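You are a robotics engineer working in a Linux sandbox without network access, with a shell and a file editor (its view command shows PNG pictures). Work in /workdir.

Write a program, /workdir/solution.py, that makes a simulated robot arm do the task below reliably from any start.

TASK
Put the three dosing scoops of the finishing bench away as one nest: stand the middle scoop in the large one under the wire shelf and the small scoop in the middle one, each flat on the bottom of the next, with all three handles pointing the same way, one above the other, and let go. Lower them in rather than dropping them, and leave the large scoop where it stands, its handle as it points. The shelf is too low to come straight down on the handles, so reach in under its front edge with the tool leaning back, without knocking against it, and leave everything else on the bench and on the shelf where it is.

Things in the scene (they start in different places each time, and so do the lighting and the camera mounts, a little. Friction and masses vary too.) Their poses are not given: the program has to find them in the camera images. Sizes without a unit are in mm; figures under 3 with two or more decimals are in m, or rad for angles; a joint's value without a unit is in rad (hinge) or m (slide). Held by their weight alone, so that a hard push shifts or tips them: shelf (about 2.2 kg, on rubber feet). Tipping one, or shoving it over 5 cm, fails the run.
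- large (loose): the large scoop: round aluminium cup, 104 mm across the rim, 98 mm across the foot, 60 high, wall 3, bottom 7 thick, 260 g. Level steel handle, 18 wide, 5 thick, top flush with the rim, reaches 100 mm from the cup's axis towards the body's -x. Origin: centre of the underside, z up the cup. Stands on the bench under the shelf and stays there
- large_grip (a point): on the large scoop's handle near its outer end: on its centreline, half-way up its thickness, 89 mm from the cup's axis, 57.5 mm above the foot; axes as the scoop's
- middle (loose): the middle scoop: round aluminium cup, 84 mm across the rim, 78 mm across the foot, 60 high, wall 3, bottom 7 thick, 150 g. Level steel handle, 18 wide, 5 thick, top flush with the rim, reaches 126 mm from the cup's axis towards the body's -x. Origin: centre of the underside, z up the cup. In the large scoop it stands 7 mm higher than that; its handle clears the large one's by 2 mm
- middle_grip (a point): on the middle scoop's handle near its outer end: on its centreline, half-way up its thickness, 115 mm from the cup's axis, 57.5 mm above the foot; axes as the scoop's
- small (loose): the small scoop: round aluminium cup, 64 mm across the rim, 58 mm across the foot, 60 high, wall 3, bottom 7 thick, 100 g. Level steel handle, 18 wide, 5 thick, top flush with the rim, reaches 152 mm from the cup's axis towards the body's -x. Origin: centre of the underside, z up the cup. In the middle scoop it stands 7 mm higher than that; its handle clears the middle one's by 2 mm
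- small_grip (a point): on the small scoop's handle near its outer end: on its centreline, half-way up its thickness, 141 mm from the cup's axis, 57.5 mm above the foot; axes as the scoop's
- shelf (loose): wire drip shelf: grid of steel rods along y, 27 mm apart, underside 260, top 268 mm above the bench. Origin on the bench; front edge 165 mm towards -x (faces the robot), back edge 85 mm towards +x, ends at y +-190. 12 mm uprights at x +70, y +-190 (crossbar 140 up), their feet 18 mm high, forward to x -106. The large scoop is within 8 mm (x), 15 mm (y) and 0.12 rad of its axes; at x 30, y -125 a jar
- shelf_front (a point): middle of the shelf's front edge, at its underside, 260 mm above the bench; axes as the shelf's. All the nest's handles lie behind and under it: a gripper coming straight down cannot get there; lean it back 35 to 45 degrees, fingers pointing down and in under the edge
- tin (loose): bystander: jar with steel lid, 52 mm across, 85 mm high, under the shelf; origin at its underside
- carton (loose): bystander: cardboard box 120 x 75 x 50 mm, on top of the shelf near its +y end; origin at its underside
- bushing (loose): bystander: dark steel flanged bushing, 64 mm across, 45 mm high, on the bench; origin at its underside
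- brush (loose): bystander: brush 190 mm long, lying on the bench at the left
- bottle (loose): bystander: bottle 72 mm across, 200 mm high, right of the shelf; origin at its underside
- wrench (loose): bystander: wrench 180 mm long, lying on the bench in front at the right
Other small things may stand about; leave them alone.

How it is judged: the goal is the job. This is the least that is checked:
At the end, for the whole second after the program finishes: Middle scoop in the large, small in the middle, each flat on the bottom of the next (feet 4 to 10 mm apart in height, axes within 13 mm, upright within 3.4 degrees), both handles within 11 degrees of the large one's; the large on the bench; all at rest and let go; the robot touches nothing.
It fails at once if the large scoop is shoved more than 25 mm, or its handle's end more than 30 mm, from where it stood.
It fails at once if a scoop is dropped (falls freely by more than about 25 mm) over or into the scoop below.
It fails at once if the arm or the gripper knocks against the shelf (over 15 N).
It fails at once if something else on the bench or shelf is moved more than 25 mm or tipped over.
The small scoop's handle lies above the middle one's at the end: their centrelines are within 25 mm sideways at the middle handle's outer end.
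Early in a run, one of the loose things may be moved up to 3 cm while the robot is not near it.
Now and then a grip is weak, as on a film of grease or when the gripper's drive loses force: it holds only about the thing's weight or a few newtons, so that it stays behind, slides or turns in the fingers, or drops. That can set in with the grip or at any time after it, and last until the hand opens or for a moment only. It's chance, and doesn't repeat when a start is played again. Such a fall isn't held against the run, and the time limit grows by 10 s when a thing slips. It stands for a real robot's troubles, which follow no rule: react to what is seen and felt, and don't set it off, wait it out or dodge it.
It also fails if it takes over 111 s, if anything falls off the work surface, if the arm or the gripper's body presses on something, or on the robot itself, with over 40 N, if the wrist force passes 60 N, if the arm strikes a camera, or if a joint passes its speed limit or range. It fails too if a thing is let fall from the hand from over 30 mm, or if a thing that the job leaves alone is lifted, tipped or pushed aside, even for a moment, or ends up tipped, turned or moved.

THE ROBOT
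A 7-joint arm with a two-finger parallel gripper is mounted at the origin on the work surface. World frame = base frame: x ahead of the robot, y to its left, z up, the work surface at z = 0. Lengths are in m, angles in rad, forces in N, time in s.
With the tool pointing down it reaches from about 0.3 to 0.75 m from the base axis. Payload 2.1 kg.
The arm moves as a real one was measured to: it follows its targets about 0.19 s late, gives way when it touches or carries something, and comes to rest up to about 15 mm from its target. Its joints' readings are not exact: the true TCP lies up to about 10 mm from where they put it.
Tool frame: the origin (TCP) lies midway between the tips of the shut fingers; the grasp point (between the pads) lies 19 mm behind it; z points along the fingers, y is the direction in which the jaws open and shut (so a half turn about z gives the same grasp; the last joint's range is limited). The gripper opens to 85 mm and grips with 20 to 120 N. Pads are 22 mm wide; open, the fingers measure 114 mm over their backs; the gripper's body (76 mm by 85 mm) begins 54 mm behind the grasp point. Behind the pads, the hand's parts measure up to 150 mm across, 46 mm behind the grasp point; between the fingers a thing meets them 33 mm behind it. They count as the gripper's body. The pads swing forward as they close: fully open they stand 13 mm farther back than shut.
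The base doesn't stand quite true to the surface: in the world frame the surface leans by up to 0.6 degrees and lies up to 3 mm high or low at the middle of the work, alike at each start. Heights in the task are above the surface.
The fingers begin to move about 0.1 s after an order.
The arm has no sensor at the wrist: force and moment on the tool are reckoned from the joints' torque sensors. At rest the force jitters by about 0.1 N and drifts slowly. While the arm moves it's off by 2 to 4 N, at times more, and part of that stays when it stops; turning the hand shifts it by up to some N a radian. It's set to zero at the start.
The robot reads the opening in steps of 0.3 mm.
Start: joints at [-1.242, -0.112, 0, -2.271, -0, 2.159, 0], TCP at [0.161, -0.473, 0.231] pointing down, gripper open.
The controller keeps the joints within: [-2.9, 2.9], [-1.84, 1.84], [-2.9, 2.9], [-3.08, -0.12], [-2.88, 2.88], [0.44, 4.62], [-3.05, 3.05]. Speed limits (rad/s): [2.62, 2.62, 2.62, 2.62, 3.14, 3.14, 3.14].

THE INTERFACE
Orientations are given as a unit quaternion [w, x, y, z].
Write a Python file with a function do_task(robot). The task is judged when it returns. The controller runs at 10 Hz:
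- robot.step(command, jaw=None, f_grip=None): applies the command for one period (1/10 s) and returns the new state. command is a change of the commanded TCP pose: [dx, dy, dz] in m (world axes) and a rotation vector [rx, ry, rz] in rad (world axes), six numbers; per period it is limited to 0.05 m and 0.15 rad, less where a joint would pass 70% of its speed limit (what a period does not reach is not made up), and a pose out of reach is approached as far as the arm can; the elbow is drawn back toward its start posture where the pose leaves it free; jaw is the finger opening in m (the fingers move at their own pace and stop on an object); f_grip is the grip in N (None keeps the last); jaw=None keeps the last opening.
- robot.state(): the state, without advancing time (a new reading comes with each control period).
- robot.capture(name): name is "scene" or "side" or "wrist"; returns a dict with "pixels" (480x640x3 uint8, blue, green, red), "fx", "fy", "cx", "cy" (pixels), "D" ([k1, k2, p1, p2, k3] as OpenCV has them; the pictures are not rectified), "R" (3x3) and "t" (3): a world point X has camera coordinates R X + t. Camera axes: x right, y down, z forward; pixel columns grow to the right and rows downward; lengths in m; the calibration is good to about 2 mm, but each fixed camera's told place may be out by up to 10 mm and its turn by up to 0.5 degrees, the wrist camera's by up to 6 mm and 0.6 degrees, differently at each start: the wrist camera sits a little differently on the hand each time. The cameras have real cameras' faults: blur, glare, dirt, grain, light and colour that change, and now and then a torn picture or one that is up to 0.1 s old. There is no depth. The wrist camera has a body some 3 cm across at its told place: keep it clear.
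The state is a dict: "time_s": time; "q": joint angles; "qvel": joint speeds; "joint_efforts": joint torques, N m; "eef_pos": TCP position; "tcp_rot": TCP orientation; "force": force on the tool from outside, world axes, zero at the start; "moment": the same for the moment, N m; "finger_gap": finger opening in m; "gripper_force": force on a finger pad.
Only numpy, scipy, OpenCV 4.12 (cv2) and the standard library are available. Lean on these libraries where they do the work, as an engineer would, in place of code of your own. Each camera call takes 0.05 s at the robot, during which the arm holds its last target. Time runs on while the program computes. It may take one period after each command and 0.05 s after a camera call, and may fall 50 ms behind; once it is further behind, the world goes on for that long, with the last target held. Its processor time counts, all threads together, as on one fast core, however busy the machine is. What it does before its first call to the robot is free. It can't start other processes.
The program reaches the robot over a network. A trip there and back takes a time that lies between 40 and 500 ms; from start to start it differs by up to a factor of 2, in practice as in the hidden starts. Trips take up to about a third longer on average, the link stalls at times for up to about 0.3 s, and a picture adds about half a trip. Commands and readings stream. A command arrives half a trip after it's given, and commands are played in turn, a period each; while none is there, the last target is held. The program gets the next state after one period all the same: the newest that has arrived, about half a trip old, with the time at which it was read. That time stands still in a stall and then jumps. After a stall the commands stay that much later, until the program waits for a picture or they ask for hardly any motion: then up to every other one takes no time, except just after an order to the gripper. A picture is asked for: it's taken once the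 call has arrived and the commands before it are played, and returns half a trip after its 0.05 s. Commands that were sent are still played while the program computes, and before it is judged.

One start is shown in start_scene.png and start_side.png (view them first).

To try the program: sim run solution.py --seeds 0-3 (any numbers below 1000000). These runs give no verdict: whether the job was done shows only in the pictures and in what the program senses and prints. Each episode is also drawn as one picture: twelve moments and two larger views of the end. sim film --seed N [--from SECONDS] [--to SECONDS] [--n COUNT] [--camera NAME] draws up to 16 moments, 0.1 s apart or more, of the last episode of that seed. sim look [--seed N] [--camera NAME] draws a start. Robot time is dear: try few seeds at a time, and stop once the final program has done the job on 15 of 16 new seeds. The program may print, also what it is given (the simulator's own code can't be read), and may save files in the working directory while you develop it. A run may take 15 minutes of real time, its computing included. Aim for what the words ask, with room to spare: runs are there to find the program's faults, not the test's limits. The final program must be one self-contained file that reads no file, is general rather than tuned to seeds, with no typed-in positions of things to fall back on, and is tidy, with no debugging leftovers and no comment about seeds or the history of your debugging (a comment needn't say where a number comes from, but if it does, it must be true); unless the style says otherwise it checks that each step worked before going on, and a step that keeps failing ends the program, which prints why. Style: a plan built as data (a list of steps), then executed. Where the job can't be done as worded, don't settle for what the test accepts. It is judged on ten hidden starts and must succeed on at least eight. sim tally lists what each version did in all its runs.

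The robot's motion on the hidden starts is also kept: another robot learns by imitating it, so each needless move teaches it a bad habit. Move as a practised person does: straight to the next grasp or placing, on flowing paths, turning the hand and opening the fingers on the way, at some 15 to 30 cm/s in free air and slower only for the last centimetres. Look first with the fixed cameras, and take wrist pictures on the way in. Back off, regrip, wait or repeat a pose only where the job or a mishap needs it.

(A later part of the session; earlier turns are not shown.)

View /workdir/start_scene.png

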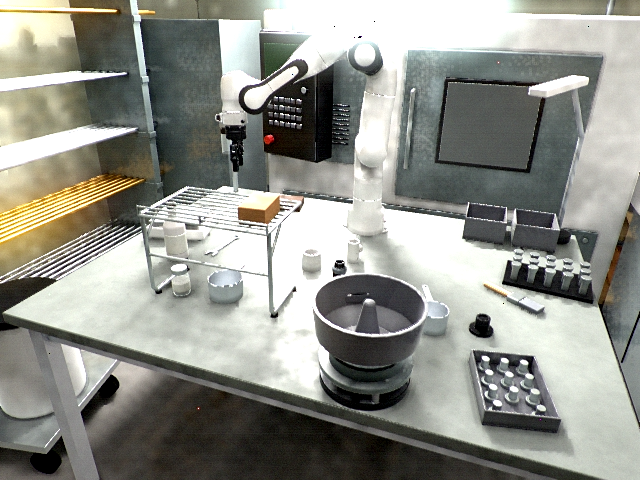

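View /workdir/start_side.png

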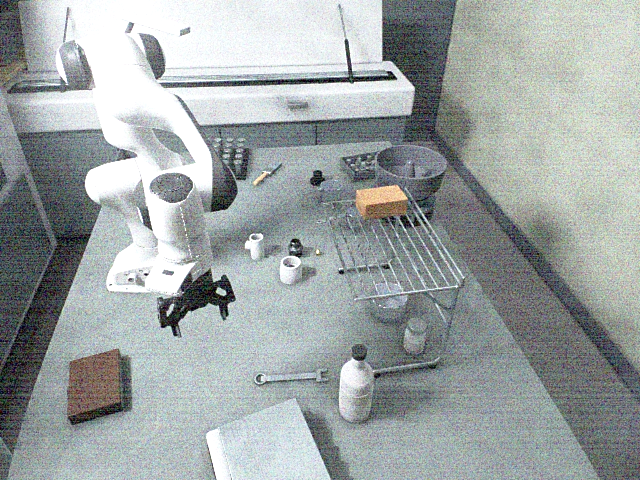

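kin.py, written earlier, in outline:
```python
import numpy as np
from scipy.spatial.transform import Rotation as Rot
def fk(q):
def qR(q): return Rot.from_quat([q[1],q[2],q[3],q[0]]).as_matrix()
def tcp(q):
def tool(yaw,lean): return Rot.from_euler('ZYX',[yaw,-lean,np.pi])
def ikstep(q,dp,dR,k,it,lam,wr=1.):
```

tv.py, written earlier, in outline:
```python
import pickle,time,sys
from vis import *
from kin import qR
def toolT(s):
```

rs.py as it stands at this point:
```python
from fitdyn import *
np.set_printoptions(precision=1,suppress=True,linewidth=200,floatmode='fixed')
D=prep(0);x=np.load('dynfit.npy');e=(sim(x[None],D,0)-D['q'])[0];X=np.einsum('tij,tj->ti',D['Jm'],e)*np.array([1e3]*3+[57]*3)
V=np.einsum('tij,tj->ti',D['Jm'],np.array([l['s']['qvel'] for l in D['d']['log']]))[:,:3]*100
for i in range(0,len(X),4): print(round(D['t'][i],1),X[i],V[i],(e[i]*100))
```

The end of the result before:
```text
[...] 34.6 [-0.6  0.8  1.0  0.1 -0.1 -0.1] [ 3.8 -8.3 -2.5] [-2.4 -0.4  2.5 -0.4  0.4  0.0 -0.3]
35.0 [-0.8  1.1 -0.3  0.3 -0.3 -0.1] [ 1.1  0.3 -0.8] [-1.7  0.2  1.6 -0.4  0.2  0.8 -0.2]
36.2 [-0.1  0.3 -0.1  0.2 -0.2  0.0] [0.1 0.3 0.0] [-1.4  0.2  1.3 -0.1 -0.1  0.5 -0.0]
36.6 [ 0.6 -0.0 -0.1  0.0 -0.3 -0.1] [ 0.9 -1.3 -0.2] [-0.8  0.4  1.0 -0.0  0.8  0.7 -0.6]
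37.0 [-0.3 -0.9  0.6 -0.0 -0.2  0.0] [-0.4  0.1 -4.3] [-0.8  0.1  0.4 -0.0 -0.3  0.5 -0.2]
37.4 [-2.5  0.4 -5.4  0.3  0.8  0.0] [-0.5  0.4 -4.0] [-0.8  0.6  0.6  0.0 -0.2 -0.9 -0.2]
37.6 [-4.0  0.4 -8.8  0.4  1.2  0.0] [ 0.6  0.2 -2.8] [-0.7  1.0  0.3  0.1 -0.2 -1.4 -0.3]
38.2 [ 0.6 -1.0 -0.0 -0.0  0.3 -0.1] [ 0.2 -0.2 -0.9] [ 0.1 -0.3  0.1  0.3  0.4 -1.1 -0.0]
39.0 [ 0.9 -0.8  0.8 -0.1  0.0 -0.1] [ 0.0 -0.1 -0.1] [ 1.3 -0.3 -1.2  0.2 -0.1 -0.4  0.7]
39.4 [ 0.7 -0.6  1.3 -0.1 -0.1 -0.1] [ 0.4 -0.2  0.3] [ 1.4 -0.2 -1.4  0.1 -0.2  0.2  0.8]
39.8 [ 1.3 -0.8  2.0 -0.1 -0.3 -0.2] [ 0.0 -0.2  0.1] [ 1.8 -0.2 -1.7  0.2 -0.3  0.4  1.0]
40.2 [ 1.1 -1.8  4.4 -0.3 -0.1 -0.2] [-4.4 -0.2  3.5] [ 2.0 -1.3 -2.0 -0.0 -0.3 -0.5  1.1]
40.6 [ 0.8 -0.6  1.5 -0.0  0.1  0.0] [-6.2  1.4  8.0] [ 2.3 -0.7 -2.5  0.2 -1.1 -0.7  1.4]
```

```bash
cd /workdir; cat > arm.py <<'E'

# ---------------------------------------------------------------- the arm

LEAN = np.radians(44)
GRIP_FORCE = 100.0
PERIOD = 0.1

# Links (a, d, alpha) in Craig's convention, and the distance from the last joint to the TCP.
LINKS = [(0, 0.333, 0), (0, 0, -np.pi / 2), (0, 0.316, np.pi / 2), (0.0825, 0, np.pi / 2),
         (-0.0825, 0.384, -np.pi / 2), (0, 0, np.pi / 2), (0.088, 0, np.pi / 2)]
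TOOL_LENGTH = 0.2804
WRIST_RADIUS = 0.228     # with the wrist nearer to the shoulder than this, the elbow meets its stop

# The arm as springs, dampers and dry friction, fitted to recorded motions.
JOINT_SPRING = np.diag([49.7, 11.7, 80.1, 14.1, 19.4, 18.7, 9.1])
TOOL_SPRING = np.diag([151.0] * 3 + [6.6] * 3)
JOINT_DAMPER = np.diag([9.0, 3.8, 16.5, 3.6, 3.5, 2.9, 1.85])
TOOL_DAMPER = np.diag([23.6] * 3 + [1.75] * 3)
JOINT_FRICTION = np.array([0.92, 0.21, 0.49, 0.66, 0.63, 0.48, 0.28])
PAR = dict(v=0.02, fr=0.9, damp=1.0, gain=0.12, ns=1.0, lead=0)


def jacobian(q):
    T, frames = np.eye(4), []
    for (a, d, alpha), angle in zip(LINKS, q):
        ca, sa, c, s = np.cos(alpha), np.sin(alpha), np.cos(angle), np.sin(angle)
        T = T @ np.array([[c, -s, 0, a], [s * ca, c * ca, -sa, -d * sa], [s * sa, c * sa, ca, d * ca], [0, 0, 0, 1]])
        frames.append(T)
    axes, origins = np.array(frames)[:, :3, 2], np.array(frames)[:, :3, 3]
    return np.vstack([np.cross(axes, origins[-1] + TOOL_LENGTH * axes[-1] - origins).T, axes.T])


# A stance is a tool pose as six numbers: x, y, z, heading, lean and roll.

def tool_pose(stance):
    T = pose(stance[:3])
    T[:3, :3] = Rotation.from_euler("ZXY", [stance[3], stance[5], -stance[4]]).as_matrix() @ np.diag([1, -1, -1])
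    return T


def stance_of(T):
    heading, roll, pitch = Rotation.from_matrix(T[:3, :3] @ np.diag([1, -1, -1])).as_euler("ZXY")
    return np.r_[T[:3, 3], heading, -pitch, roll]


def difference(A, B):
    """Shift and turn, in world axes, from pose B to pose A."""
    return np.r_[A[:3, 3] - B[:3, 3], Rotation.from_matrix(A[:3, :3] @ B[:3, :3].T).as_rotvec()]


def within_reach(stance):
    """The stance, moved away from the base if it would fold the elbow too far."""
    wrist = apply(tool_pose(stance), np.array([-LINKS[6][0], 0, -TOOL_LENGTH])) - [0, 0, LINKS[0][1]]
    least = np.sqrt(max(WRIST_RADIUS ** 2 - wrist[1] ** 2 - wrist[2] ** 2, 0))
    return stance + np.r_[max(least - wrist[0], 0) if least else 0, np.zeros(5)]


def path(start, legs):
    """Stances, one a period, along legs of (stance, speed), with corners and ends rounded."""
    points = [start]
    for stance, speed in legs:
        change = stance - points[-1]
        duration = max(np.linalg.norm(change[:3]) / speed, np.abs(change[3:]).max() / 0.6)
        points += list(np.linspace(points[-1], stance, max(round(2 * duration / PERIOD), 1) + 1)[1:])
    points = np.array([start] * 6 + [within_reach(p) for p in points[1:]] + [within_reach(points[-1])] * 6)
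    for size in (9, 5):
        points = uniform_filter1d(points, size, axis=0, mode="nearest")
    return points[::-2][::-1][1:]


class Arm:
    """Follows stances closely: allows for the joints' drag and friction, and trims what is left."""

    def __init__(self, robot):
        self.robot = robot
        self.state = robot.state()
        self.command = self.tool
        self.trim = np.zeros(6)
        self.load = 0.0
        self.jaw = FULL_GAP
        self.restart()

    @property
    def tool(self):
        T = pose(self.state["eef_pos"])
        T[:3, :3] = Rotation.from_quat(np.roll(self.state["tcp_rot"], -1)).as_matrix()
        return T

    def restart(self, tool=None):
        """Go on from where the arm really is."""
        tool = self.tool if tool is None else tool
        self.stance = stance_of(tool)
        self.recent = [tool] * 9

    def step(self, stance, trim=True, ahead=None):
        goal = tool_pose(stance)
        q = self.state["q"]
        J = jacobian(q)
        q = q + np.linalg.pinv(J) @ difference(goal, self.tool)
        J = jacobian(q)
        inverse = np.linalg.pinv(J, rcond=0.01)
        motion = difference(goal, self.recent[0]) if ahead is None else difference(tool_pose(ahead), self.recent[0]) / 2
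        speeds = inverse @ motion / PERIOD
        speeds += PAR['ns'] * (np.eye(7) - inverse @ J) @ self.state["qvel"]
        torques = (PAR['damp'] * (JOINT_DAMPER + J.T @ TOOL_DAMPER @ J) @ speeds
                   + PAR['fr'] * JOINT_FRICTION * np.tanh(speeds / PAR['v']) + self.load * (J[2] - 0.1 * J[4]))
        lead = J @ np.linalg.solve(JOINT_SPRING + J.T @ TOOL_SPRING @ J, torques) + self.trim
        command = pose(goal[:3, 3] + lead[:3])
        command[:3, :3] = Rotation.from_rotvec(lead[3:]).as_matrix() @ goal[:3, :3]
        self.robot.note = (np.array(stance), self.trim.copy())
        self.state = self.robot.step(difference(command, self.command), jaw=self.jaw, f_grip=GRIP_FORCE)
        self.command, self.stance, self.recent = command, np.array(stance), [goal] + self.recent[:-1]
        if trim:
            self.trim = np.clip(self.trim - PAR['gain'] * self.error(), *np.outer([-1, 1], [0.012] * 3 + [0.04] * 3))

    def error(self):
        """The arm's distance from its recent path; how late it is along the path doesn't count."""
        tool = self.tool
        errors = np.array([difference(tool, T) for T in self.recent[1:]])
        errors = np.linspace(errors[:-1], errors[1:], 10).reshape(-1, 6)
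        return errors[np.argmin(np.linalg.norm(errors * [1, 1, 1, 0.1, 0.1, 0.1], axis=1))]

    def follow(self, stances, trim=True):
        for i, stance in enumerate(stances):
            self.step(stance, trim, stances[min(i + 1, len(stances) - 1)] if PAR['lead'] else None)
E
cat > bed.py <<'E'
import numpy as np,sys
from scipy.ndimage import uniform_filter1d
exec(open('vis.py').read());exec(open('arm.py').read())
import kin,dyn,fitdyn
np.set_printoptions(precision=1,suppress=True,linewidth=200,floatmode='fixed')
class Fake:
    def __init__(s,trip=.2,pert=0,seed=0):
        x=np.load('dynfit.npy');x=x+np.random.default_rng(seed).normal(0,pert,len(x));s.P=[a[0] for a in fitdyn.unpack(x[None])]
        s.q=kin.Q0.copy();s.qc=s.q.copy();s.v=np.zeros(7);s.t=0;s.n=int(round(trip/.02));s.h=[(s.q,s.v)]*(s.n+1);s.w=0;s.smax=0;s.Q=[]
    def state(s):
        q,v=s.h[-s.n-1];p,R,J=kin.tcp(q);return dict(q=q,qvel=v,eef_pos=p,tcp_rot=np.roll(Rotation.from_matrix(R).as_quat(),1))
    def run(s,a,b):
        Kq,Kx,Dq,Dx,F,v0,_=s.P;I=np.eye(7);dt=.02;J=kin.tcp(s.q)[2];A,R=J[:3].T@J[:3],J[3:].T@J[3:];M=dyn.mass(s.q)+.1*I
        K=Kq*I+Kx[0]*A+Kx[1]*R;H=M/dt+Dq*I+Dx[0]*A+Dx[1]*R+K*dt*.5
        for i in range(5):
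            r=K@(a+(b-a)*(i+.5)/5-s.q)+M@s.v/dt-s.w*(J[2]-.1*J[4])-J[2]*.5;v=s.v
            for it in range(5): v=np.linalg.solve(H+F/np.sqrt(v*v+v0**2+(it==0)*1e-4)*I,r)
            s.v=v;s.q=s.q+v*dt;s.h.append((s.q,s.v))
        s.Q.append(s.q)
    def step(s,d,jaw=None,f_grip=None):
        n,k=kin.ikstep(s.qc,d[:3],Rotation.from_rotvec(d[3:]).as_matrix(),.055,3,.01);s.smax=max(s.smax,k,np.linalg.norm(d[:3])/.05);s.run(s.qc,n);s.qc=n;s.now=s.true();s.tr.append((s.note[0],s.now));return s.state()
    def true(s):
        p,R,_=kin.tcp(s.q);T=pose(p);T[:3,:3]=R;return T
    def pause(s):
        for i in range(1+int(s.n*.3)): s.run(s.qc,s.qc)
def scen(rob,M,S,N,verbose=False):
    rob.tr=[];arm=Arm(rob);out={}
    def st(c,r,z,x=0,y=0): return np.array([c[0]-(r-x)*np.cos(c[2])-y*np.sin(c[2]),c[1]-(r-x)*np.sin(c[2])+y*np.cos(c[2]),z,c[2],LEAN,0])
    def go(tag,legs,hold=0,look=True):
        i=len(rob.tr);P=path(arm.stance,legs);arm.follow(list(P)+[P[-1]]*hold)
        E=np.array([difference(T,tool_pose(g)) for g,T in rob.tr[i:]])*np.array([1e3]*3+[57]*3)
        if look: rob.pause()
        e=difference(rob.true(),tool_pose(P[-1]))*np.array([1e3]*3+[57]*3)
        if verbose: print(tag,len(P),'end',e,'max',abs(E).max(0))
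        out.setdefault(tag,[]).append(np.r_[np.linalg.norm(e[:3]),np.linalg.norm(e[3:]),np.linalg.norm(E[len(E)//4:,:2],axis=1).max()])
        if look: arm.state=rob.state();arm.restart(rob.true())
    door=np.array([.45,-.05,.115,0,LEAN,0])
    legs=[(np.array([.29,-.39,.225,-.93,LEAN*.95,0]),.25),(np.array([.40,-.27,.125,-.58,LEAN,0]),.25),(door+[0,-.06,0,-.2,0,0],.25),(door+[0,.06,0,0,0,0],.25)]
    for C,r,w in((M,.108,1.47),(S,.134,.98)):
        go('pre',legs+[(st(C,r,.107,-.03,.008),.22)])
        go('grasp',[(st(C,r,.074,-.01),.12),(st(C,r,.052),.05)],2,False)
        arm.follow([arm.stance]*5,False);rob.w=w;arm.load=w
        go('view',[(st(C,r,.125),.15),(door+[0,0,.015,0,0,0],.25),(st(N,r,.135,-.045,.095),.2)])
        go('hover',[(st(N,r,.127,0,.003),.12)],1)
        go('down',[(st(N,r,.119),.04),(st(N,r,.072),.06),(st(N,r,.059),.03)],2,False)
        rob.w=arm.load=0;arm.follow([arm.stance]*3,False)
        go('back',[(st(N,r,.114,-.05),.12)]);legs=[(door,.22)]
    return out
def trial(n=4,pert=.15,verbose=False):
    rng=np.random.default_rng(0);O={};ex=[]
    for i in range(n):
        r=lambda a:rng.uniform(-1,1,3)*a;rob=Fake([.1,.2,.3,.45][i%4],pert,i)
        o=scen(rob,[.6,.34,.22]+r([.02,.03,.2]),[.64,.18,.2]+r([.03,.03,.2]),[.64,-.26,0]+r([.02,.02,.22]),verbose)
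        for k in o: O.setdefault(k,[]).extend(o[k])
        Q=np.array(rob.Q);ex.append([rob.smax,Q[:,3].min(),Q[:,2].min()])
    print(PAR,*[f'{k}{np.mean(v,0)}' for k,v in O.items() if k in('grasp','hover','down','view')],np.array(ex).max(0)[0].round(2),np.array(ex).min(0)[1:].round(2).tolist())
if __name__=='__main__':
    trial(1,0,True);base=dict(PAR)
    for ch in({},dict(fr=0,damp=0),dict(fr=0),dict(ns=0),dict(lead=1),dict(v=.05),dict(v=.008),dict(gain=.06),dict(gain=.2),dict(damp=.6),dict(fr=.7)):
        PAR.update(base);PAR.update(ch);trial()
E
time OMP_NUM_THREADS=1 python3 bed.py
```

```text
pre 51 end [ 2.8  5.1 -8.3 -0.5  0.4 -0.4] max [11.7 10.1 14.6  1.6  1.2  0.9]
grasp 13 end [-1.9 -0.1 -3.5 -0.4 -0.0  0.2] max [3.1 7.0 8.2 0.5 0.5 0.2]
view 31 end [ 4.0  1.7 -6.6 -0.1  0.6  0.7] max [10.5 16.2 15.3  1.5  1.2  0.5]
hover 14 end [ 0.8  3.1 -3.0 -0.0  0.1  0.4] max [ 4.3 12.7  5.1  0.4  0.3  0.4]
down 20 end [ 0.8 -0.9  0.3  0.1 -0.2 -0.1] max [2.5 4.3 4.0 0.2 0.5 0.3]
back 11 end [-5.4  0.7  6.4 -0.7  0.5  0.0] max [6.9 1.7 8.4 0.8 0.8 0.2]
pre 24 end [-0.1 -1.1 -2.1 -0.4  0.4  0.2] max [7.9 9.5 2.9 1.2 0.6 0.9]
grasp 13 end [ 1.9 -0.6 -4.0 -0.1 -0.1 -0.1] max [2.8 3.7 9.7 0.5 0.5 0.4]
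view 24 end [ 4.0 -5.4 -7.7  0.3  0.1  0.5] max [ 9.2 11.0 14.1  0.6  0.5  1.0]
hover 13 end [ 3.1 -0.7 -4.4  0.3 -0.2  0.4] max [4.1 8.1 5.9 0.4 0.2 0.3]
down 19 end [ 1.9 -1.8  0.5  0.0 -0.4 -0.1] max [1.9 2.7 4.2 0.2 0.4 0.2]
back 11 end [-5.1  0.0  6.7 -0.7  0.4 -0.1] max [7.4 1.6 8.5 0.8 1.0 0.3]
{'v': 0.02, 'fr': 0.9, 'damp': 1.0, 'gain': 0.12, 'ns': 1.0, 'lead': 0} grasp[4.2 0.3 5.8] view[ 9.1  0.8 14.7] hover[ 4.9  0.5 11.2] down[2.0 0.3 4.1] 0.87 [-3.02, -0.77]
{'v': 0.02, 'fr': 0.9, 'damp': 1.0, 'gain': 0.12, 'ns': 1.0, 'lead': 0} grasp[6.7 0.6 7.9] view[ 9.7  1.1 19.8] hover[ 7.8  0.8 12.0] down[4.1 0.4 5.9] 0.88 [-3.06, -0.81]
{'v': 0.02, 'fr': 0, 'damp': 0, 'gain': 0.12, 'ns': 1.0, 'lead': 0} grasp[ 8.2  1.0 20.4] view[13.5  1.6 57.9] hover[12.6  1.1 37.3] down[ 3.6  0.5 15.4] 1.02 [-3.08, -0.99]
{'v': 0.02, 'fr': 0, 'damp': 1.0, 'gain': 0.12, 'ns': 1.0, 'lead': 0} grasp[5.9 1.0 9.2] view[ 9.9  1.1 24.3] hover[ 9.6  1.1 15.1] down[2.5 0.3 7.8] 0.91 [-3.05, -0.84]
{'v': 0.02, 'fr': 0.9, 'damp': 1.0, 'gain': 0.12, 'ns': 0, 'lead': 0} grasp[ 8.1  1.0 10.3] view[ 9.8  1.0 19.7] hover[ 9.8  0.8 11.4] down[4.9 0.6 7.4] 0.89 [-3.06, -0.8]
{'v': 0.02, 'fr': 0.9, 'damp': 1.0, 'gain': 0.12, 'ns': 1.0, 'lead': 1} grasp[5.7 0.5 7.6] view[ 8.6  0.9 16.4] hover[6.8 0.7 9.7] down[3.4 0.4 5.7] 0.83 [-3.06, -0.83]
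{'v': 0.05, 'fr': 0.9, 'damp': 1.0, 'gain': 0.12, 'ns': 1.0, 'lead': 0} grasp[7.0 0.6 8.0] view[ 9.6  1.1 19.8] hover[ 7.9  0.7 11.9] down[4.1 0.4 5.8] 0.91 [-3.06, -0.82]
{'v': 0.008, 'fr': 0.9, 'damp': 1.0, 'gain': 0.12, 'ns': 1.0, 'lead': 0} grasp[6.4 0.6 7.9] view[ 9.7  1.1 20.0] hover[ 7.6  0.8 12.0] down[3.7 0.4 5.7] 0.87 [-3.06, -0.81]
{'v': 0.02, 'fr': 0.9, 'damp': 1.0, 'gain': 0.06, 'ns': 1.0, 'lead': 0} grasp[5.3 0.6 7.1] view[ 6.8  1.0 19.0] hover[ 6.4  0.9 10.9] down[4.2 0.3 4.8] 0.88 [-3.04, -0.8]
{'v': 0.02, 'fr': 0.9, 'damp': 1.0, 'gain': 0.2, 'ns': 1.0, 'lead': 0} grasp[ 7.5  0.6 10.4] view[13.1  1.5 23.7] hover[ 8.9  0.8 13.8] down[3.9 0.5 6.2] 0.92 [-3.08, -0.74]
{'v': 0.02, 'fr': 0.9, 'damp': 0.6, 'gain': 0.12, 'ns': 1.0, 'lead': 0} grasp[5.8 0.5 7.5] view[ 7.3  0.9 26.6] hover[ 6.8  0.8 15.3] down[3.7 0.3 4.8] 0.85 [-3.06, -0.86]
{'v': 0.02, 'fr': 0.7, 'damp': 1.0, 'gain': 0.12, 'ns': 1.0, 'lead': 0} grasp[6.5 0.6 8.0] view[ 9.6  1.0 20.1] hover[ 8.2  0.7 12.3] down[3.9 0.4 5.9] 0.87 [-3.06, -0.82]

real	0m43.841s
user	0m43.621s
sys	0m0.060s
```

```bash
cd /workdir; python3 - <<'E'
s=open('arm.py').read()
a=s.index('    def step(self');b=s.index('    def error(')
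s=s[:a]+'''    def step(self, stance, trim=True, ahead=None):
        goal = tool_pose(stance)
        q = self.state["q"]
        q = q + np.linalg.pinv(jacobian(q), rcond=0.01) @ difference(goal, self.tool)
        J = jacobian(q)
        inverse = np.linalg.pinv(J, rcond=0.01)
        before, after = difference(goal, self.recent[0]) / PERIOD, difference(tool_pose(ahead), goal) / PERIOD
        speeds = inverse @ (before+PAR['lead']*(after-before))
        speeds += PAR['ns'] * (np.eye(7) - inverse @ J) @ self.state["qvel"]
        torques = (PAR['damp'] * (JOINT_DAMPER + J.T @ TOOL_DAMPER @ J) @ speeds + PAR['m']*(dyn.mass(q)+.1*np.eye(7)) @ inverse @ (after-before)/PERIOD
                   + PAR['fr'] * JOINT_FRICTION * np.tanh(speeds / PAR['v']) + self.load * (J[2] - 0.1 * J[4]))
        lead = J @ np.linalg.solve(JOINT_SPRING + J.T @ TOOL_SPRING @ J, torques) + self.trim
        command = pose(goal[:3, 3] + lead[:3])
        command[:3, :3] = Rotation.from_rotvec(lead[3:]).as_matrix() @ goal[:3, :3]
        self.robot.note = (np.array(stance), self.trim.copy())
        self.state = self.robot.step(difference(command, self.command), jaw=self.jaw, f_grip=GRIP_FORCE)
        self.command, self.stance, self.recent = command, np.array(stance), [goal] + self.recent[:-1]
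        if trim:
            sp=np.linalg.norm((J@self.state['qvel'])[:3])
            self.trim = np.clip(self.trim - PAR['gain'] /(1+(sp/PAR['sp'])**2)* self.error(), *np.outer([-1, 1], [0.012] * 3 + [0.04] * 3))

'''+s[b:]
s=s.replace("stances[min(i + 1, len(stances) - 1)] if PAR['lead'] else None","stances[min(i + 1, len(stances) - 1)]").replace("lead=0)","lead=.5,m=1,sp=.08)")
open('arm.py','w').write(s)
s=open('bed.py').read()
s=s[:s.index("if __name__")]+'''if __name__=='__main__':
    trial(1,0,True);base=dict(PAR)
    for ch in({},dict(m=0),dict(sp=1),dict(sp=.04),dict(ns=0),dict(lead=0),dict(gain=0),dict(gain=.06),dict(gain=.2),dict(damp=.8),dict(fr=.6),dict(fr=1.1),dict(v=.008)):
        PAR.update(base);PAR.update(ch);trial()
'''
open('bed.py','w').write(s)
E
time OMP_NUM_THREADS=1 python3 bed.py
```

```text
pre 51 end [-1.0 -1.6 -2.3 -0.3  0.1  0.0] max [5.4 3.9 3.1 0.5 0.5 0.5]
grasp 13 end [ 0.3  0.4 -0.3  0.0 -0.0  0.0] max [1.5 1.8 1.9 0.2 0.2 0.1]
view 31 end [-2.3  3.2 -1.6  0.5  0.2  0.1] max [5.0 5.3 5.3 0.9 0.7 0.5]
hover 14 end [-0.9  2.1 -1.5  0.3  0.1  0.0] max [1.5 3.9 2.3 0.4 0.3 0.2]
down 20 end [-0.1 -0.3  0.2 -0.1  0.1 -0.1] max [0.6 2.1 0.6 0.3 0.2 0.3]
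back 11 end [-0.7  0.1 -0.6  0.0  0.1 -0.0] max [1.7 0.8 2.1 0.4 0.4 0.1]
pre 24 end [-3.9 -1.7 -0.4 -0.5  0.3 -0.0] max [3.8 5.4 2.3 0.6 0.4 0.2]
grasp 14 end [-2.2 -1.7 -1.5 -0.5  0.3 -0.0] max [2.2 1.7 2.8 0.5 0.3 0.2]
view 24 end [-1.0  1.6  0.4  0.3 -0.3 -0.1] max [3.7 5.9 3.9 0.4 0.7 0.2]
hover 14 end [-0.5  0.7 -0.6  0.1 -0.0 -0.1] max [0.8 2.5 1.0 0.1 0.1 0.1]
down 20 end [ 0.3 -0.6  0.6 -0.0 -0.2 -0.1] max [1.2 1.3 0.7 0.2 0.3 0.1]
back 11 end [-0.8  0.2  0.1  0.1 -0.2 -0.0] max [1.8 1.1 3.0 0.5 0.7 0.2]
{'v': 0.02, 'fr': 0.9, 'damp': 1.0, 'gain': 0.12, 'ns': 1.0, 'lead': 0.5, 'm': 1, 'sp': 0.08} grasp[1.9 0.3 2.6] view[3.1 0.5 6.6] hover[1.9 0.2 3.4] down[0.6 0.2 2.0] 0.75 [-3.0, -0.78]
{'v': 0.02, 'fr': 0.9, 'damp': 1.0, 'gain': 0.12, 'ns': 1.0, 'lead': 0.5, 'm': 1, 'sp': 0.08} grasp[2.8 0.4 4.0] view[ 4.2  0.5 10.7] hover[3.3 0.5 5.6] down[1.4 0.2 3.9] 0.92 [-3.02, -0.8]
{'v': 0.02, 'fr': 0.9, 'damp': 1.0, 'gain': 0.12, 'ns': 1.0, 'lead': 0.5, 'm': 0, 'sp': 0.08} grasp[3.3 0.4 5.1] view[ 3.2  0.6 15.0] hover[3.6 0.6 8.1] down[2.3 0.3 3.9] 0.86 [-3.03, -0.81]
{'v': 0.02, 'fr': 0.9, 'damp': 1.0, 'gain': 0.12, 'ns': 1.0, 'lead': 0.5, 'm': 1, 'sp': 1} grasp[3.7 0.5 6.6] view[ 8.4  0.9 12.0] hover[6.0 0.7 7.6] down[3.3 0.3 5.5] 0.88 [-3.04, -0.86]
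{'v': 0.02, 'fr': 0.9, 'damp': 1.0, 'gain': 0.12, 'ns': 1.0, 'lead': 0.5, 'm': 1, 'sp': 0.04} grasp[2.5 0.4 3.7] view[ 3.4  0.4 10.5] hover[2.5 0.5 5.3] down[1.2 0.2 3.5] 0.91 [-3.02, -0.8]
{'v': 0.02, 'fr': 0.9, 'damp': 1.0, 'gain': 0.12, 'ns': 0, 'lead': 0.5, 'm': 1, 'sp': 0.08} grasp[4.1 0.9 6.4] view[ 6.2  1.0 10.7] hover[6.7 1.0 7.1] down[2.3 0.5 6.6] 0.91 [-3.02, -0.8]
{'v': 0.02, 'fr': 0.9, 'damp': 1.0, 'gain': 0.12, 'ns': 1.0, 'lead': 0, 'm': 1, 'sp': 0.08} grasp[2.7 0.3 4.4] view[ 2.9  0.7 12.0] hover[2.9 0.6 6.2] down[1.5 0.3 3.8] 0.87 [-3.02, -0.79]
{'v': 0.02, 'fr': 0.9, 'damp': 1.0, 'gain': 0, 'ns': 1.0, 'lead': 0.5, 'm': 1, 'sp': 0.08} grasp[2.5 0.3 3.5] view[2.8 0.3 9.7] hover[2.3 0.3 5.1] down[2.0 0.2 3.3] 0.91 [-3.01, -0.8]
{'v': 0.02, 'fr': 0.9, 'damp': 1.0, 'gain': 0.06, 'ns': 1.0, 'lead': 0.5, 'm': 1, 'sp': 0.08} grasp[2.6 0.4 3.7] view[ 3.7  0.4 10.5] hover[2.9 0.4 5.5] down[1.4 0.2 3.6] 0.91 [-3.02, -0.8]
{'v': 0.02, 'fr': 0.9, 'damp': 1.0, 'gain': 0.2, 'ns': 1.0, 'lead': 0.5, 'm': 1, 'sp': 0.08} grasp[3.0 0.3 4.1] view[ 4.7  0.6 10.4] hover[3.4 0.6 5.5] down[2.1 0.4 3.8] 0.93 [-3.03, -0.81]
{'v': 0.02, 'fr': 0.9, 'damp': 0.8, 'gain': 0.12, 'ns': 1.0, 'lead': 0.5, 'm': 1, 'sp': 0.08} grasp[3.0 0.4 4.6] view[ 5.2  0.5 13.6] hover[4.4 0.5 8.7] down[1.7 0.2 4.5] 0.82 [-3.03, -0.79]
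{'v': 0.02, 'fr': 0.6, 'damp': 1.0, 'gain': 0.12, 'ns': 1.0, 'lead': 0.5, 'm': 1, 'sp': 0.08} grasp[3.4 0.5 5.2] view[ 6.5  0.6 11.4] hover[5.7 0.8 7.5] down[2.0 0.3 5.7] 0.83 [-3.02, -0.79]
{'v': 0.02, 'fr': 1.1, 'damp': 1.0, 'gain': 0.12, 'ns': 1.0, 'lead': 0.5, 'm': 1, 'sp': 0.08} grasp[2.6 0.3 4.0] view[ 2.9  0.5 11.0] hover[2.4 0.6 5.2] down[1.9 0.3 4.1] 0.98 [-3.02, -0.8]
{'v': 0.008, 'fr': 0.9, 'damp': 1.0, 'gain': 0.12, 'ns': 1.0, 'lead': 0.5, 'm': 1, 'sp': 0.08} grasp[2.7 0.3 4.0] view[ 3.9  0.4 10.7] hover[3.2 0.6 5.6] down[1.5 0.3 3.5] 0.93 [-3.02, -0.8]

real	0m59.492s
user	0m59.347s
sys	0m0.084s
```

```bash
cd /workdir; cat > ld.py <<'E'
import pickle,sys
from kin import *
np.set_printoptions(precision=3,suppress=True,linewidth=200)
d=pickle.load(open(f'data/r_{sys.argv[1]}.pkl','rb'));S=[l['s'] for l in d['log']]
R=np.array([qR(s['tcp_rot']) for s in S]);F=np.array([R[i].T@s['force'] for i,s in enumerate(S)]);M=np.array([R[i].T@s['moment'] for i,s in enumerate(S)])
dF,dM=np.diff(F,2,axis=0),np.diff(M,2,axis=0);w=np.linalg.lstsq(dF,dM,rcond=None)[0];print(w.T,dM.std(0)/2.45,(dM-dF@w).std(0)/2.45)
C=M-F@w
for i in range(0,len(S),2): print(f"{S[i]['time_s']:.1f} z {S[i]['eef_pos'][2]*1e3:.0f} g {S[i]['finger_gap']*1e3:.0f} lean {np.degrees(np.arccos(-R[i][2,2])):.1f}",C[i],S[i]['joint_efforts'][4:],S[i]['q'][4:])
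E
python3 ld.py 0 | awk 'NR<4 || NR>28'
cat > hole.py <<'E'
from tv import *
d=pickle.load(open('data/r_0.pkl','rb'));ims=[]
W={p['tag']:p for p in d['pics'] if p['name']=='wrist'}
for tag,name,c,yaw in(('middle_pre','middle',(.602,.337,.007),8.3),('small_pre','small',(.6606,.2034,.0055),20),('middle_hover','large',(.631,-.2574,-.002),-9.7)):
    P=Picture(W[tag]['cam']);g=np.arange(-.02,.021,.004);f=search_scoop(P,name,grid(g,g)+c[:2],0,np.radians(yaw)+np.arange(-.2,.2,.02))
    T,q=P.fit(lambda eye:scoop_edges(name,eye),f[0][1],[.03,.03,.01,.01,.01,.2],lambda T,pts,eye:hidden_by_scoop(name,T,pts,eye),widths=(3,2.5,2,1.6,1.3,1.1,1,1,1,1))
    pts=grid(np.arange(-.005,.035,.0001)-REACH[name],np.arange(-.02,.02,.0001),[.06]);uv=P.project(apply(T,pts)).reshape(400,400,2).astype(np.float32)
    v=cv2.remap(P.pixels,uv,None,cv2.INTER_CUBIC);v=cv2.convertScaleAbs(v,alpha=130/v.mean())
    for k in range(0,400,50): cv2.line(v,(0,k),(20,k),(0,255,0));cv2.line(v,(k,0),(k,20),(0,255,0))
    ims.append(v)
cv2.imwrite('v.png',np.hstack(ims))
E
python3 hole.py
```

View /workdir/v.png

```text
[[-0.001  0.036  0.066]
 [-0.037 -0.009 -0.019]
 [-0.072 -0.009 -0.   ]] [0.04  0.048 0.031] [0.02  0.044 0.008]
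6.2 z 113 g 55 lean 44.9 [ 0.058 -0.986  0.02 ] [ 0.489  2.578 -0.434] [ 1.013  3.856 -0.353]
6.4 z 111 g 55 lean 44.7 [ 0.12  -0.984  0.028] [ 0.222  2.601 -0.472] [ 1.116  3.838 -0.42 ]
6.5 z 108 g 55 lean 44.5 [ 0.092 -0.992  0.022] [ 0.259  2.469 -0.449] [ 1.165  3.82  -0.451]
7.2 z 105 g 55 lean 44.3 [ 0.041 -1.013  0.019] [ 0.359  2.439 -0.164] [ 1.178  3.785 -0.453]
7.3 z 104 g 55 lean 44.2 [ 0.015 -1.012  0.02 ] [0.072 2.446 0.109] [ 1.178  3.778 -0.453]
7.5 z 102 g 55 lean 43.8 [ 0.062 -0.986  0.021] [-2.034  2.438  0.348] [ 1.178  3.76  -0.445]
7.7 z 98 g 55 lean 43.7 [ 0.095 -0.962  0.021] [-1.915  2.546  0.331] [ 1.144  3.748 -0.403]
7.9 z 84 g 55 lean 43.8 [-0.012 -0.99   0.028] [-1.686  2.486  0.378] [ 1.051  3.745 -0.315]
8.1 z 72 g 55 lean 43.7 [-0.021 -1.027  0.026] [-1.52   2.55   0.342] [ 0.988  3.745 -0.25 ]
8.3 z 64 g 55 lean 43.8 [ 0.016 -1.012  0.027] [-1.37   2.54   0.334] [ 0.939  3.745 -0.192]
8.5 z 62 g 55 lean 44.0 [ 0.025 -0.992  0.018] [-1.364  2.607  0.307] [ 0.91   3.741 -0.155]
8.7 z 62 g 55 lean 44.2 [ 0.017 -0.978  0.026] [-1.348  2.64   0.301] [ 0.889  3.732 -0.128]
9.2 z 62 g 55 lean 44.3 [ 0.019 -0.972  0.035] [-1.272  2.629  0.222] [ 0.85   3.707 -0.075]
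9.4 z 62 g 46 lean 44.3 [ 0.015 -1.003  0.02 ] [-1.263  2.615  0.298] [ 0.845  3.706 -0.068]
9.6 z 62 g 16 lean 44.3 [-0.026 -0.883  0.041] [-1.448  2.416  0.221] [ 0.831  3.7   -0.049]
9.8 z 62 g 14 lean 44.4 [-0.045 -0.985  0.027] [-1.097  2.505  0.35 ] [ 0.818  3.694 -0.031]
10.0 z 62 g 14 lean 44.4 [-0.051 -0.988  0.02 ] [-1.098  2.531  0.337] [ 0.803  3.688 -0.01 ]
10.2 z 62 g 14 lean 44.4 [-0.046 -1.001  0.02 ] [-1.017  2.572  0.346] [0.789 3.682 0.008]
10.4 z 62 g 14 lean 44.3 [ 0.037 -1.076  0.002] [-0.902  2.724  0.301] [0.779 3.674 0.024]
10.6 z 65 g 14 lean 44.3 [-0.014 -1.406 -0.061] [0.489 3.236 0.159] [0.778 3.655 0.028]
10.8 z 78 g 14 lean 44.4 [-0.044 -1.494 -0.074] [ 1.775  3.296 -0.597] [0.795 3.613 0.021]
11.0 z 105 g 14 lean 44.8 [-0.03  -1.359 -0.016] [ 1.275  3.227 -0.522] [ 0.88   3.554 -0.051]
11.2 z 128 g 14 lean 44.5 [-0.006 -1.371 -0.013] [ 1.149  3.036 -0.446] [ 0.956  3.499 -0.123]
11.7 z 131 g 14 lean 43.7 [-0.056 -1.404 -0.048] [ 0.351  3.167 -0.164] [ 0.966  3.471 -0.133]
11.9 z 131 g 14 lean 43.7 [ 0.02  -1.416 -0.054] [-0.017  3.181 -0.028] [ 0.966  3.47  -0.133]
12.1 z 131 g 14 lean 43.5 [-0.    -1.402 -0.041] [-0.978  4.034 -0.005] [ 0.965  3.471 -0.133]
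12.3 z 131 g 14 lean 43.3 [ 0.211 -1.443 -0.077] [-0.786  4.422  0.331] [ 0.907  3.494 -0.12 ]
12.5 z 131 g 14 lean 43.5 [ 0.064 -1.39  -0.054] [-0.736  4.419  0.348] [ 0.793  3.551 -0.087]
12.7 z 131 g 14 lean 43.3 [ 0.011 -1.369 -0.038] [-0.761  4.428  0.326] [ 0.648  3.613 -0.056]
12.9 z 132 g 14 lean 43.0 [-0.003 -1.392 -0.048] [-0.911  4.371  0.344] [ 0.495  3.663 -0.029]
13.1 z 132 g 14 lean 42.7 [-0.006 -1.405 -0.044] [-0.897  4.394  0.285] [0.292 3.706 0.002]
13.3 z 132 g 14 lean 42.7 [-0.064 -1.426 -0.052] [-0.818  4.37   0.342] [0.091 3.728 0.035]
13.5 z 135 g 14 lean 43.2 [-0.135 -1.476 -0.058] [-0.814  4.472  0.328] [-0.16   3.751  0.098]
13.7 z 141 g 14 lean 44.7 [-0.111 -1.486 -0.058] [-0.632  4.472  0.205] [-0.372  3.794  0.181]
13.9 z 146 g 14 lean 46.8 [-0.087 -1.462 -0.044] [-0.269  4.368  0.234] [-0.518  3.868  0.272]
14.1 z 144 g 14 lean 48.2 [-0.222 -1.487 -0.024] [-0.304  4.277  0.225] [-0.579  3.938  0.334]
14.3 z 135 g 14 lean 48.3 [-0.184 -1.535 -0.041] [0.666 4.243 0.297] [-0.581  3.968  0.346]
14.9 z 124 g 14 lean 47.9 [-0.101 -1.535 -0.045] [ 1.969  4.123 -0.505] [-0.579  3.97   0.338]
15.0 z 124 g 14 lean 47.9 [-0.102 -1.532 -0.039] [ 2.089  4.048 -0.533] [-0.577  3.97   0.335]
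15.3 z 123 g 14 lean 48.2 [-0.027 -1.534 -0.067] [ 2.128  3.962 -0.475] [-0.553  3.97   0.306]
15.4 z 126 g 14 lean 48.8 [-0.036 -1.603 -0.06 ] [ 1.409  3.281 -0.5  ] [-0.55   3.97   0.284]
15.7 z 130 g 14 lean 49.5 [-0.081 -1.587 -0.057] [-0.419  3.086 -0.502] [-0.551  3.96   0.269]
15.9 z 132 g 14 lean 49.5 [-0.036 -1.571 -0.049] [-0.292  2.971 -0.115] [-0.588  3.929  0.269]
16.0 z 131 g 14 lean 49.1 [-0.052 -1.549 -0.046] [-0.255  3.042  0.219] [-0.636  3.9    0.269]
16.2 z 127 g 14 lean 48.7 [-0.07  -1.516 -0.044] [-0.205  3.158  0.33 ] [-0.679  3.876  0.269]
16.5 z 123 g 14 lean 48.4 [-0.069 -1.55  -0.053] [-0.163  3.078  0.078] [-0.691  3.862  0.269]
16.6 z 121 g 14 lean 48.2 [-0.042 -1.544 -0.053] [-0.065  3.106 -0.163] [-0.691  3.851  0.269]
17.7 z 119 g 14 lean 48.1 [-0.081 -1.516 -0.05 ] [ 0.032  3.177 -0.534] [-0.691  3.836  0.266]
17.9 z 119 g 14 lean 48.0 [-0.079 -1.528 -0.048] [ 0.499  3.146 -0.541] [-0.691  3.833  0.26 ]
18.1 z 119 g 14 lean 48.1 [-0.062 -1.539 -0.052] [ 1.097  3.048 -0.382] [-0.691  3.83   0.241]
18.3 z 119 g 14 lean 48.2 [-0.07  -1.517 -0.036] [ 2.045  3.116 -0.397] [-0.691  3.829  0.217]
18.5 z 110 g 14 lean 47.7 [-0.052 -1.505 -0.046] [ 1.9    4.034 -0.418] [-0.668  3.829  0.178]
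18.7 z 98 g 14 lean 47.0 [-0.037 -1.513 -0.06 ] [ 1.755  4.334 -0.337] [-0.628  3.832  0.138]
18.9 z 86 g 14 lean 47.0 [-0.047 -1.506 -0.049] [ 1.581  4.399 -0.479] [-0.586  3.855  0.095]
19.0 z 81 g 14 lean 47.1 [-0.054 -1.526 -0.055] [ 1.551  4.323 -0.505] [-0.572  3.868  0.078]
19.3 z 67 g 14 lean 47.5 [-0.053 -1.557 -0.071] [ 1.377  4.339 -0.365] [-0.531  3.908  0.022]
19.5 z 63 g 14 lean 47.6 [-0.099 -1.444 -0.031] [ 1.38   4.4   -0.386] [-0.518  3.917  0.005]
19.7 z 61 g 14 lean 47.8 [-0.022 -1.362 -0.024] [ 1.119  4.241 -0.452] [-0.5    3.924 -0.019]
19.9 z 61 g 14 lean 48.1 [ 0.009 -1.379 -0.022] [ 1.162  4.139 -0.437] [-0.489  3.928 -0.037]
20.1 z 61 g 14 lean 48.3 [-0.008 -1.43  -0.02 ] [ 1.118  4.104 -0.523] [-0.479  3.928 -0.052]
20.6 z 61 g 14 lean 48.5 [-0.011 -1.455 -0.043] [ 1.001  3.964 -0.523] [-0.468  3.928 -0.075]
20.8 z 62 g 36 lean 48.7 [ 0.021 -1.05   0.014] [ 1.004  3.693 -0.532] [-0.465  3.928 -0.079]
21.0 z 64 g 50 lean 48.9 [ 0.008 -1.065  0.024] [ 1.17   3.536 -0.536] [-0.46   3.928 -0.087]
21.2 z 65 g 50 lean 49.1 [ 0.001 -1.068  0.022] [ 1.028  3.4   -0.541] [-0.456  3.928 -0.095]
21.4 z 66 g 50 lean 49.3 [ 0.022 -1.05   0.022] [ 1.064  3.311 -0.554] [-0.454  3.928 -0.101]
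21.6 z 67 g 50 lean 49.4 [-0.002 -1.039  0.023] [ 0.189  3.442 -0.45 ] [-0.454  3.928 -0.106]
21.8 z 73 g 50 lean 49.4 [-0.007 -1.038  0.005] [-1.331  3.459 -0.388] [-0.454  3.928 -0.107]
22.0 z 88 g 50 lean 49.8 [ 0.03  -1.034  0.03 ] [-1.407  2.664  0.2  ] [-0.472  3.928 -0.107]
22.2 z 101 g 50 lean 49.7 [ 0.055 -1.033  0.025] [-1.144  2.638  0.358] [-0.505  3.918 -0.1  ]
22.4 z 108 g 50 lean 49.2 [ 0.073 -1.018  0.025] [-1.287  2.726  0.286] [-0.525  3.901 -0.086]
22.9 z 108 g 50 lean 48.5 [ 0.033 -1.049  0.012] [-1.24   2.583  0.382] [-0.533  3.884 -0.073]
23.1 z 108 g 55 lean 48.5 [-0.012 -1.044  0.025] [-1.365  2.555  0.356] [-0.533  3.884 -0.071]
23.3 z 109 g 55 lean 48.3 [-0.061 -1.03   0.034] [-0.449  2.674  0.302] [-0.533  3.883 -0.068]
23.5 z 110 g 55 lean 47.9 [-0.07  -1.062  0.021] [1.025 2.661 0.248] [-0.523  3.883 -0.065]
23.7 z 111 g 55 lean 47.0 [-0.039 -1.023  0.035] [1.006 2.604 0.074] [-0.442  3.883 -0.065]
23.9 z 113 g 55 lean 46.0 [-0.002 -1.029  0.022] [ 1.063  2.562 -0.074] [-0.317  3.877 -0.065]
24.1 z 114 g 55 lean 44.9 [-0.005 -0.989  0.016] [ 0.957  2.589 -0.185] [-0.187  3.861 -0.065]
24.3 z 115 g 55 lean 44.0 [ 0.016 -1.01   0.02 ] [ 0.932  2.564 -0.432] [-0.075  3.84  -0.065]
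24.5 z 116 g 55 lean 43.6 [ 0.022 -0.941  0.034] [ 1.065  2.619 -0.442] [-0.014  3.823 -0.073]
24.7 z 117 g 55 lean 43.3 [ 0.019 -1.018  0.005] [ 1.002  2.633 -0.477] [ 0.007  3.809 -0.094]
24.9 z 121 g 55 lean 43.4 [ 0.079 -0.935  0.033] [ 1.116  2.653 -0.416] [ 0.014  3.781 -0.118]
25.1 z 123 g 55 lean 43.5 [ 0.091 -0.943  0.04 ] [ 0.977  2.71  -0.499] [ 0.014  3.762 -0.136]
25.3 z 122 g 55 lean 43.7 [ 0.082 -0.932  0.048] [ 0.503  2.781 -0.551] [ 0.014  3.755 -0.151]
25.9 z 114 g 55 lean 43.2 [ 0.013 -0.997  0.022] [-0.565  3.041 -0.373] [ 0.014  3.755 -0.158]
26.1 z 113 g 55 lean 43.1 [ 0.029 -0.987  0.014] [-0.703  3.271 -0.369] [ 0.014  3.755 -0.158]
26.3 z 108 g 55 lean 42.9 [ 0.048 -0.958  0.032] [-0.693  3.87  -0.504] [ 0.014  3.76  -0.161]
26.4 z 104 g 55 lean 43.0 [ 0.023 -0.998  0.024] [-0.49   3.688 -0.505] [ 0.014  3.771 -0.165]
26.7 z 84 g 55 lean 43.3 [-0.018 -1.008  0.023] [-0.407  3.766 -0.485] [ 0.014  3.823 -0.181]
26.9 z 71 g 55 lean 43.4 [-0.003 -1.016  0.017] [-0.879  3.739 -0.425] [ 0.014  3.85  -0.187]
27.0 z 65 g 55 lean 43.5 [ 0.001 -1.013  0.018] [-0.996  3.772 -0.35 ] [ 0.014  3.864 -0.187]
27.3 z 59 g 55 lean 43.7 [-0.    -1.016  0.027] [-1.172  3.745 -0.17 ] [ 0.014  3.878 -0.187]
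27.5 z 57 g 55 lean 43.8 [ 0.025 -1.015  0.032] [-1.497  3.781 -0.019] [ 0.014  3.884 -0.187]
28.0 z 57 g 55 lean 43.9 [ 0.037 -1.011  0.033] [-1.393  3.77   0.354] [ 0.003  3.89  -0.177]
28.2 z 57 g 50 lean 43.9 [ 0.025 -1.003  0.023] [-1.381  3.749  0.398] [ 0.002  3.89  -0.175]
28.4 z 57 g 28 lean 43.9 [ 0.037 -1.015  0.022] [-1.413  3.768  0.358] [-0.004  3.89  -0.168]
28.6 z 57 g 14 lean 44.0 [ 0.039 -1.001  0.014] [-1.406  3.756  0.389] [-0.011  3.893 -0.158]
28.8 z 56 g 14 lean 44.0 [ 0.063 -1.     0.018] [-1.391  3.662  0.429] [-0.015  3.894 -0.151]
29.0 z 56 g 14 lean 44.0 [ 0.068 -0.988  0.016] [-1.355  3.686  0.411] [-0.02   3.895 -0.144]
29.2 z 56 g 14 lean 44.1 [-0.007 -1.012  0.025] [-1.577  3.626  0.372] [-0.025  3.895 -0.136]
29.4 z 61 g 14 lean 44.5 [-0.06  -1.366 -0.048] [-1.531  3.052  0.266] [-0.036  3.895 -0.122]
29.6 z 77 g 14 lean 45.0 [-0.062 -1.428 -0.05 ] [-1.369  3.258  0.29 ] [-0.054  3.857 -0.095]
29.8 z 104 g 14 lean 45.2 [-0.026 -1.321  0.001] [-1.153  3.148  0.219] [-0.079  3.786 -0.058]
30.0 z 125 g 14 lean 45.1 [ 0.002 -1.307  0.008] [-1.034  3.044  0.234] [-0.103  3.725 -0.025]
30.5 z 131 g 14 lean 44.2 [-0.035 -1.386 -0.044] [-0.911  3.113  0.347] [-0.121  3.7   -0.007]
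30.6 z 130 g 14 lean 44.2 [-0.021 -1.374 -0.043] [-0.919  3.098  0.35 ] [-0.122  3.7   -0.007]
30.9 z 131 g 14 lean 44.1 [-0.065 -1.377 -0.031] [-0.971  3.06   0.355] [-0.126  3.7   -0.001]
31.1 z 132 g 14 lean 44.1 [ 0.045 -1.322 -0.028] [-0.756  3.28   0.292] [-0.127  3.7    0.002]
31.3 z 132 g 14 lean 43.9 [ 0.073 -1.311 -0.026] [-0.59   3.667  0.388] [-0.129  3.7    0.01 ]
31.5 z 132 g 14 lean 43.3 [-0.026 -1.318 -0.016] [-0.711  4.459  0.222] [-0.143  3.7    0.019]
31.7 z 134 g 14 lean 43.1 [-0.029 -1.339 -0.03 ] [-0.688  4.309  0.366] [-0.163  3.707  0.027]
31.9 z 136 g 14 lean 43.2 [-0.027 -1.363 -0.03 ] [-0.865  4.243  0.307] [-0.19   3.722  0.035]
32.1 z 138 g 14 lean 43.5 [-0.01  -1.326 -0.029] [-0.719  4.387  0.321] [-0.221  3.736  0.044]
32.3 z 140 g 14 lean 44.0 [-0.016 -1.365 -0.036] [-0.839  4.27   0.342] [-0.263  3.752  0.055]
32.5 z 142 g 14 lean 44.3 [-0.077 -1.384 -0.033] [-0.904  4.287  0.28 ] [-0.293  3.761  0.063]
32.7 z 143 g 14 lean 44.6 [-0.129 -1.385 -0.038] [-0.794  4.303  0.293] [-0.328  3.769  0.075]
33.4 z 146 g 14 lean 45.1 [-0.043 -1.388 -0.031] [-0.698  4.318  0.28 ] [-0.336  3.779  0.082]
33.6 z 146 g 14 lean 45.2 [-0.043 -1.408 -0.037] [-0.674  4.286  0.272] [-0.336  3.779  0.082]
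33.8 z 146 g 14 lean 45.3 [-0.024 -1.384 -0.023] [-0.776  4.251  0.36 ] [-0.338  3.781  0.082]
34.0 z 147 g 14 lean 45.4 [ 0.052 -1.414 -0.046] [-0.705  4.089  0.284] [-0.368  3.781  0.094]
34.2 z 147 g 14 lean 45.8 [-0.017 -1.41  -0.045] [-0.635  3.686  0.256] [-0.429  3.781  0.122]
34.4 z 145 g 14 lean 46.1 [-0.026 -1.376 -0.029] [-0.51   3.344  0.336] [-0.489  3.781  0.154]
34.6 z 141 g 14 lean 46.3 [-0.105 -1.41  -0.031] [-0.532  3.029  0.268] [-0.533  3.781  0.177]
34.8 z 136 g 14 lean 46.1 [-0.102 -1.399 -0.024] [-0.675  3.07   0.257] [-0.553  3.777  0.185]
35.0 z 133 g 14 lean 45.8 [-0.07  -1.432 -0.04 ] [-0.599  3.046  0.203] [-0.557  3.77   0.186]
36.0 z 133 g 14 lean 45.7 [-0.055 -1.384 -0.041] [-0.254  3.058  0.064] [-0.557  3.761  0.186]
36.2 z 133 g 14 lean 45.7 [-0.054 -1.389 -0.036] [0.003 3.065 0.038] [-0.557  3.761  0.186]
36.4 z 132 g 14 lean 45.6 [-0.061 -1.408 -0.037] [ 1.198  3.056 -0.241] [-0.557  3.758  0.186]
36.6 z 132 g 14 lean 45.5 [-0.055 -1.371 -0.029] [ 1.761  3.093 -0.496] [-0.541  3.754  0.183]
36.8 z 127 g 14 lean 45.3 [-0.052 -1.336 -0.017] [ 1.729  3.731 -0.472] [-0.491  3.754  0.155]
37.0 z 116 g 14 lean 44.6 [-0.    -1.089  0.004] [ 1.55   3.827 -0.447] [-0.446  3.763  0.119]
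37.2 z 107 g 14 lean 45.0 [ 0.104 -0.674  0.104] [ 1.516  3.353 -0.406] [-0.411  3.802  0.085]
37.4 z 100 g 14 lean 45.5 [ 0.122 -0.479  0.102] [ 1.446  3.058 -0.418] [-0.378  3.841  0.056]
37.6 z 92 g 14 lean 45.9 [ 0.203 -0.188  0.147] [ 1.232  2.605 -0.359] [-0.35   3.875  0.033]
37.6 z 92 g 14 lean 45.9 [ 0.203 -0.188  0.147] [ 1.232  2.605 -0.359] [-0.35   3.875  0.033]
38.0 z 78 g 14 lean 45.1 [-0.016 -1.15  -0.023] [ 1.285  3.642 -0.484] [-0.333  3.882  0.008]
38.2 z 71 g 14 lean 44.5 [-0.026 -1.32  -0.035] [ 1.222  3.604 -0.494] [-0.329  3.882 -0.   ]
38.4 z 71 g 14 lean 44.6 [-0.022 -1.326 -0.033] [ 1.222  3.571 -0.46 ] [-0.323  3.882 -0.008]
39.0 z 70 g 14 lean 44.6 [-0.028 -1.322 -0.039] [ 1.308  3.839 -0.435] [-0.303  3.882 -0.027]
39.2 z 70 g 23 lean 44.6 [ 0.021 -1.022  0.015] [ 1.285  3.8   -0.465] [-0.302  3.882 -0.028]
39.4 z 71 g 49 lean 44.8 [ 0.015 -0.984  0.025] [ 1.088  3.755 -0.496] [-0.299  3.882 -0.031]
39.6 z 72 g 50 lean 44.9 [ 0.021 -0.964  0.016] [ 1.094  3.827 -0.529] [-0.296  3.882 -0.035]
39.8 z 72 g 50 lean 45.0 [ 0.015 -0.973  0.019] [ 1.062  3.878 -0.52 ] [-0.294  3.882 -0.039]
40.0 z 73 g 50 lean 45.1 [ 0.019 -0.996  0.019] [ 0.803  3.926 -0.549] [-0.294  3.884 -0.041]
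40.2 z 76 g 50 lean 45.5 [-0.014 -0.973  0.007] [-0.222  4.024 -0.427] [-0.294  3.893 -0.042]
40.4 z 88 g 50 lean 45.8 [ 0.006 -0.954  0.019] [-1.201  3.499 -0.159] [-0.295  3.893 -0.042]
40.6 z 104 g 50 lean 46.5 [ 0.048 -1.002  0.033] [-1.099  2.579  0.306] [-0.318  3.893 -0.042]
40.8 z 115 g 50 lean 46.6 [ 0.069 -1.012  0.02 ] [-1.012  2.667  0.276] [-0.344  3.882 -0.033]
```

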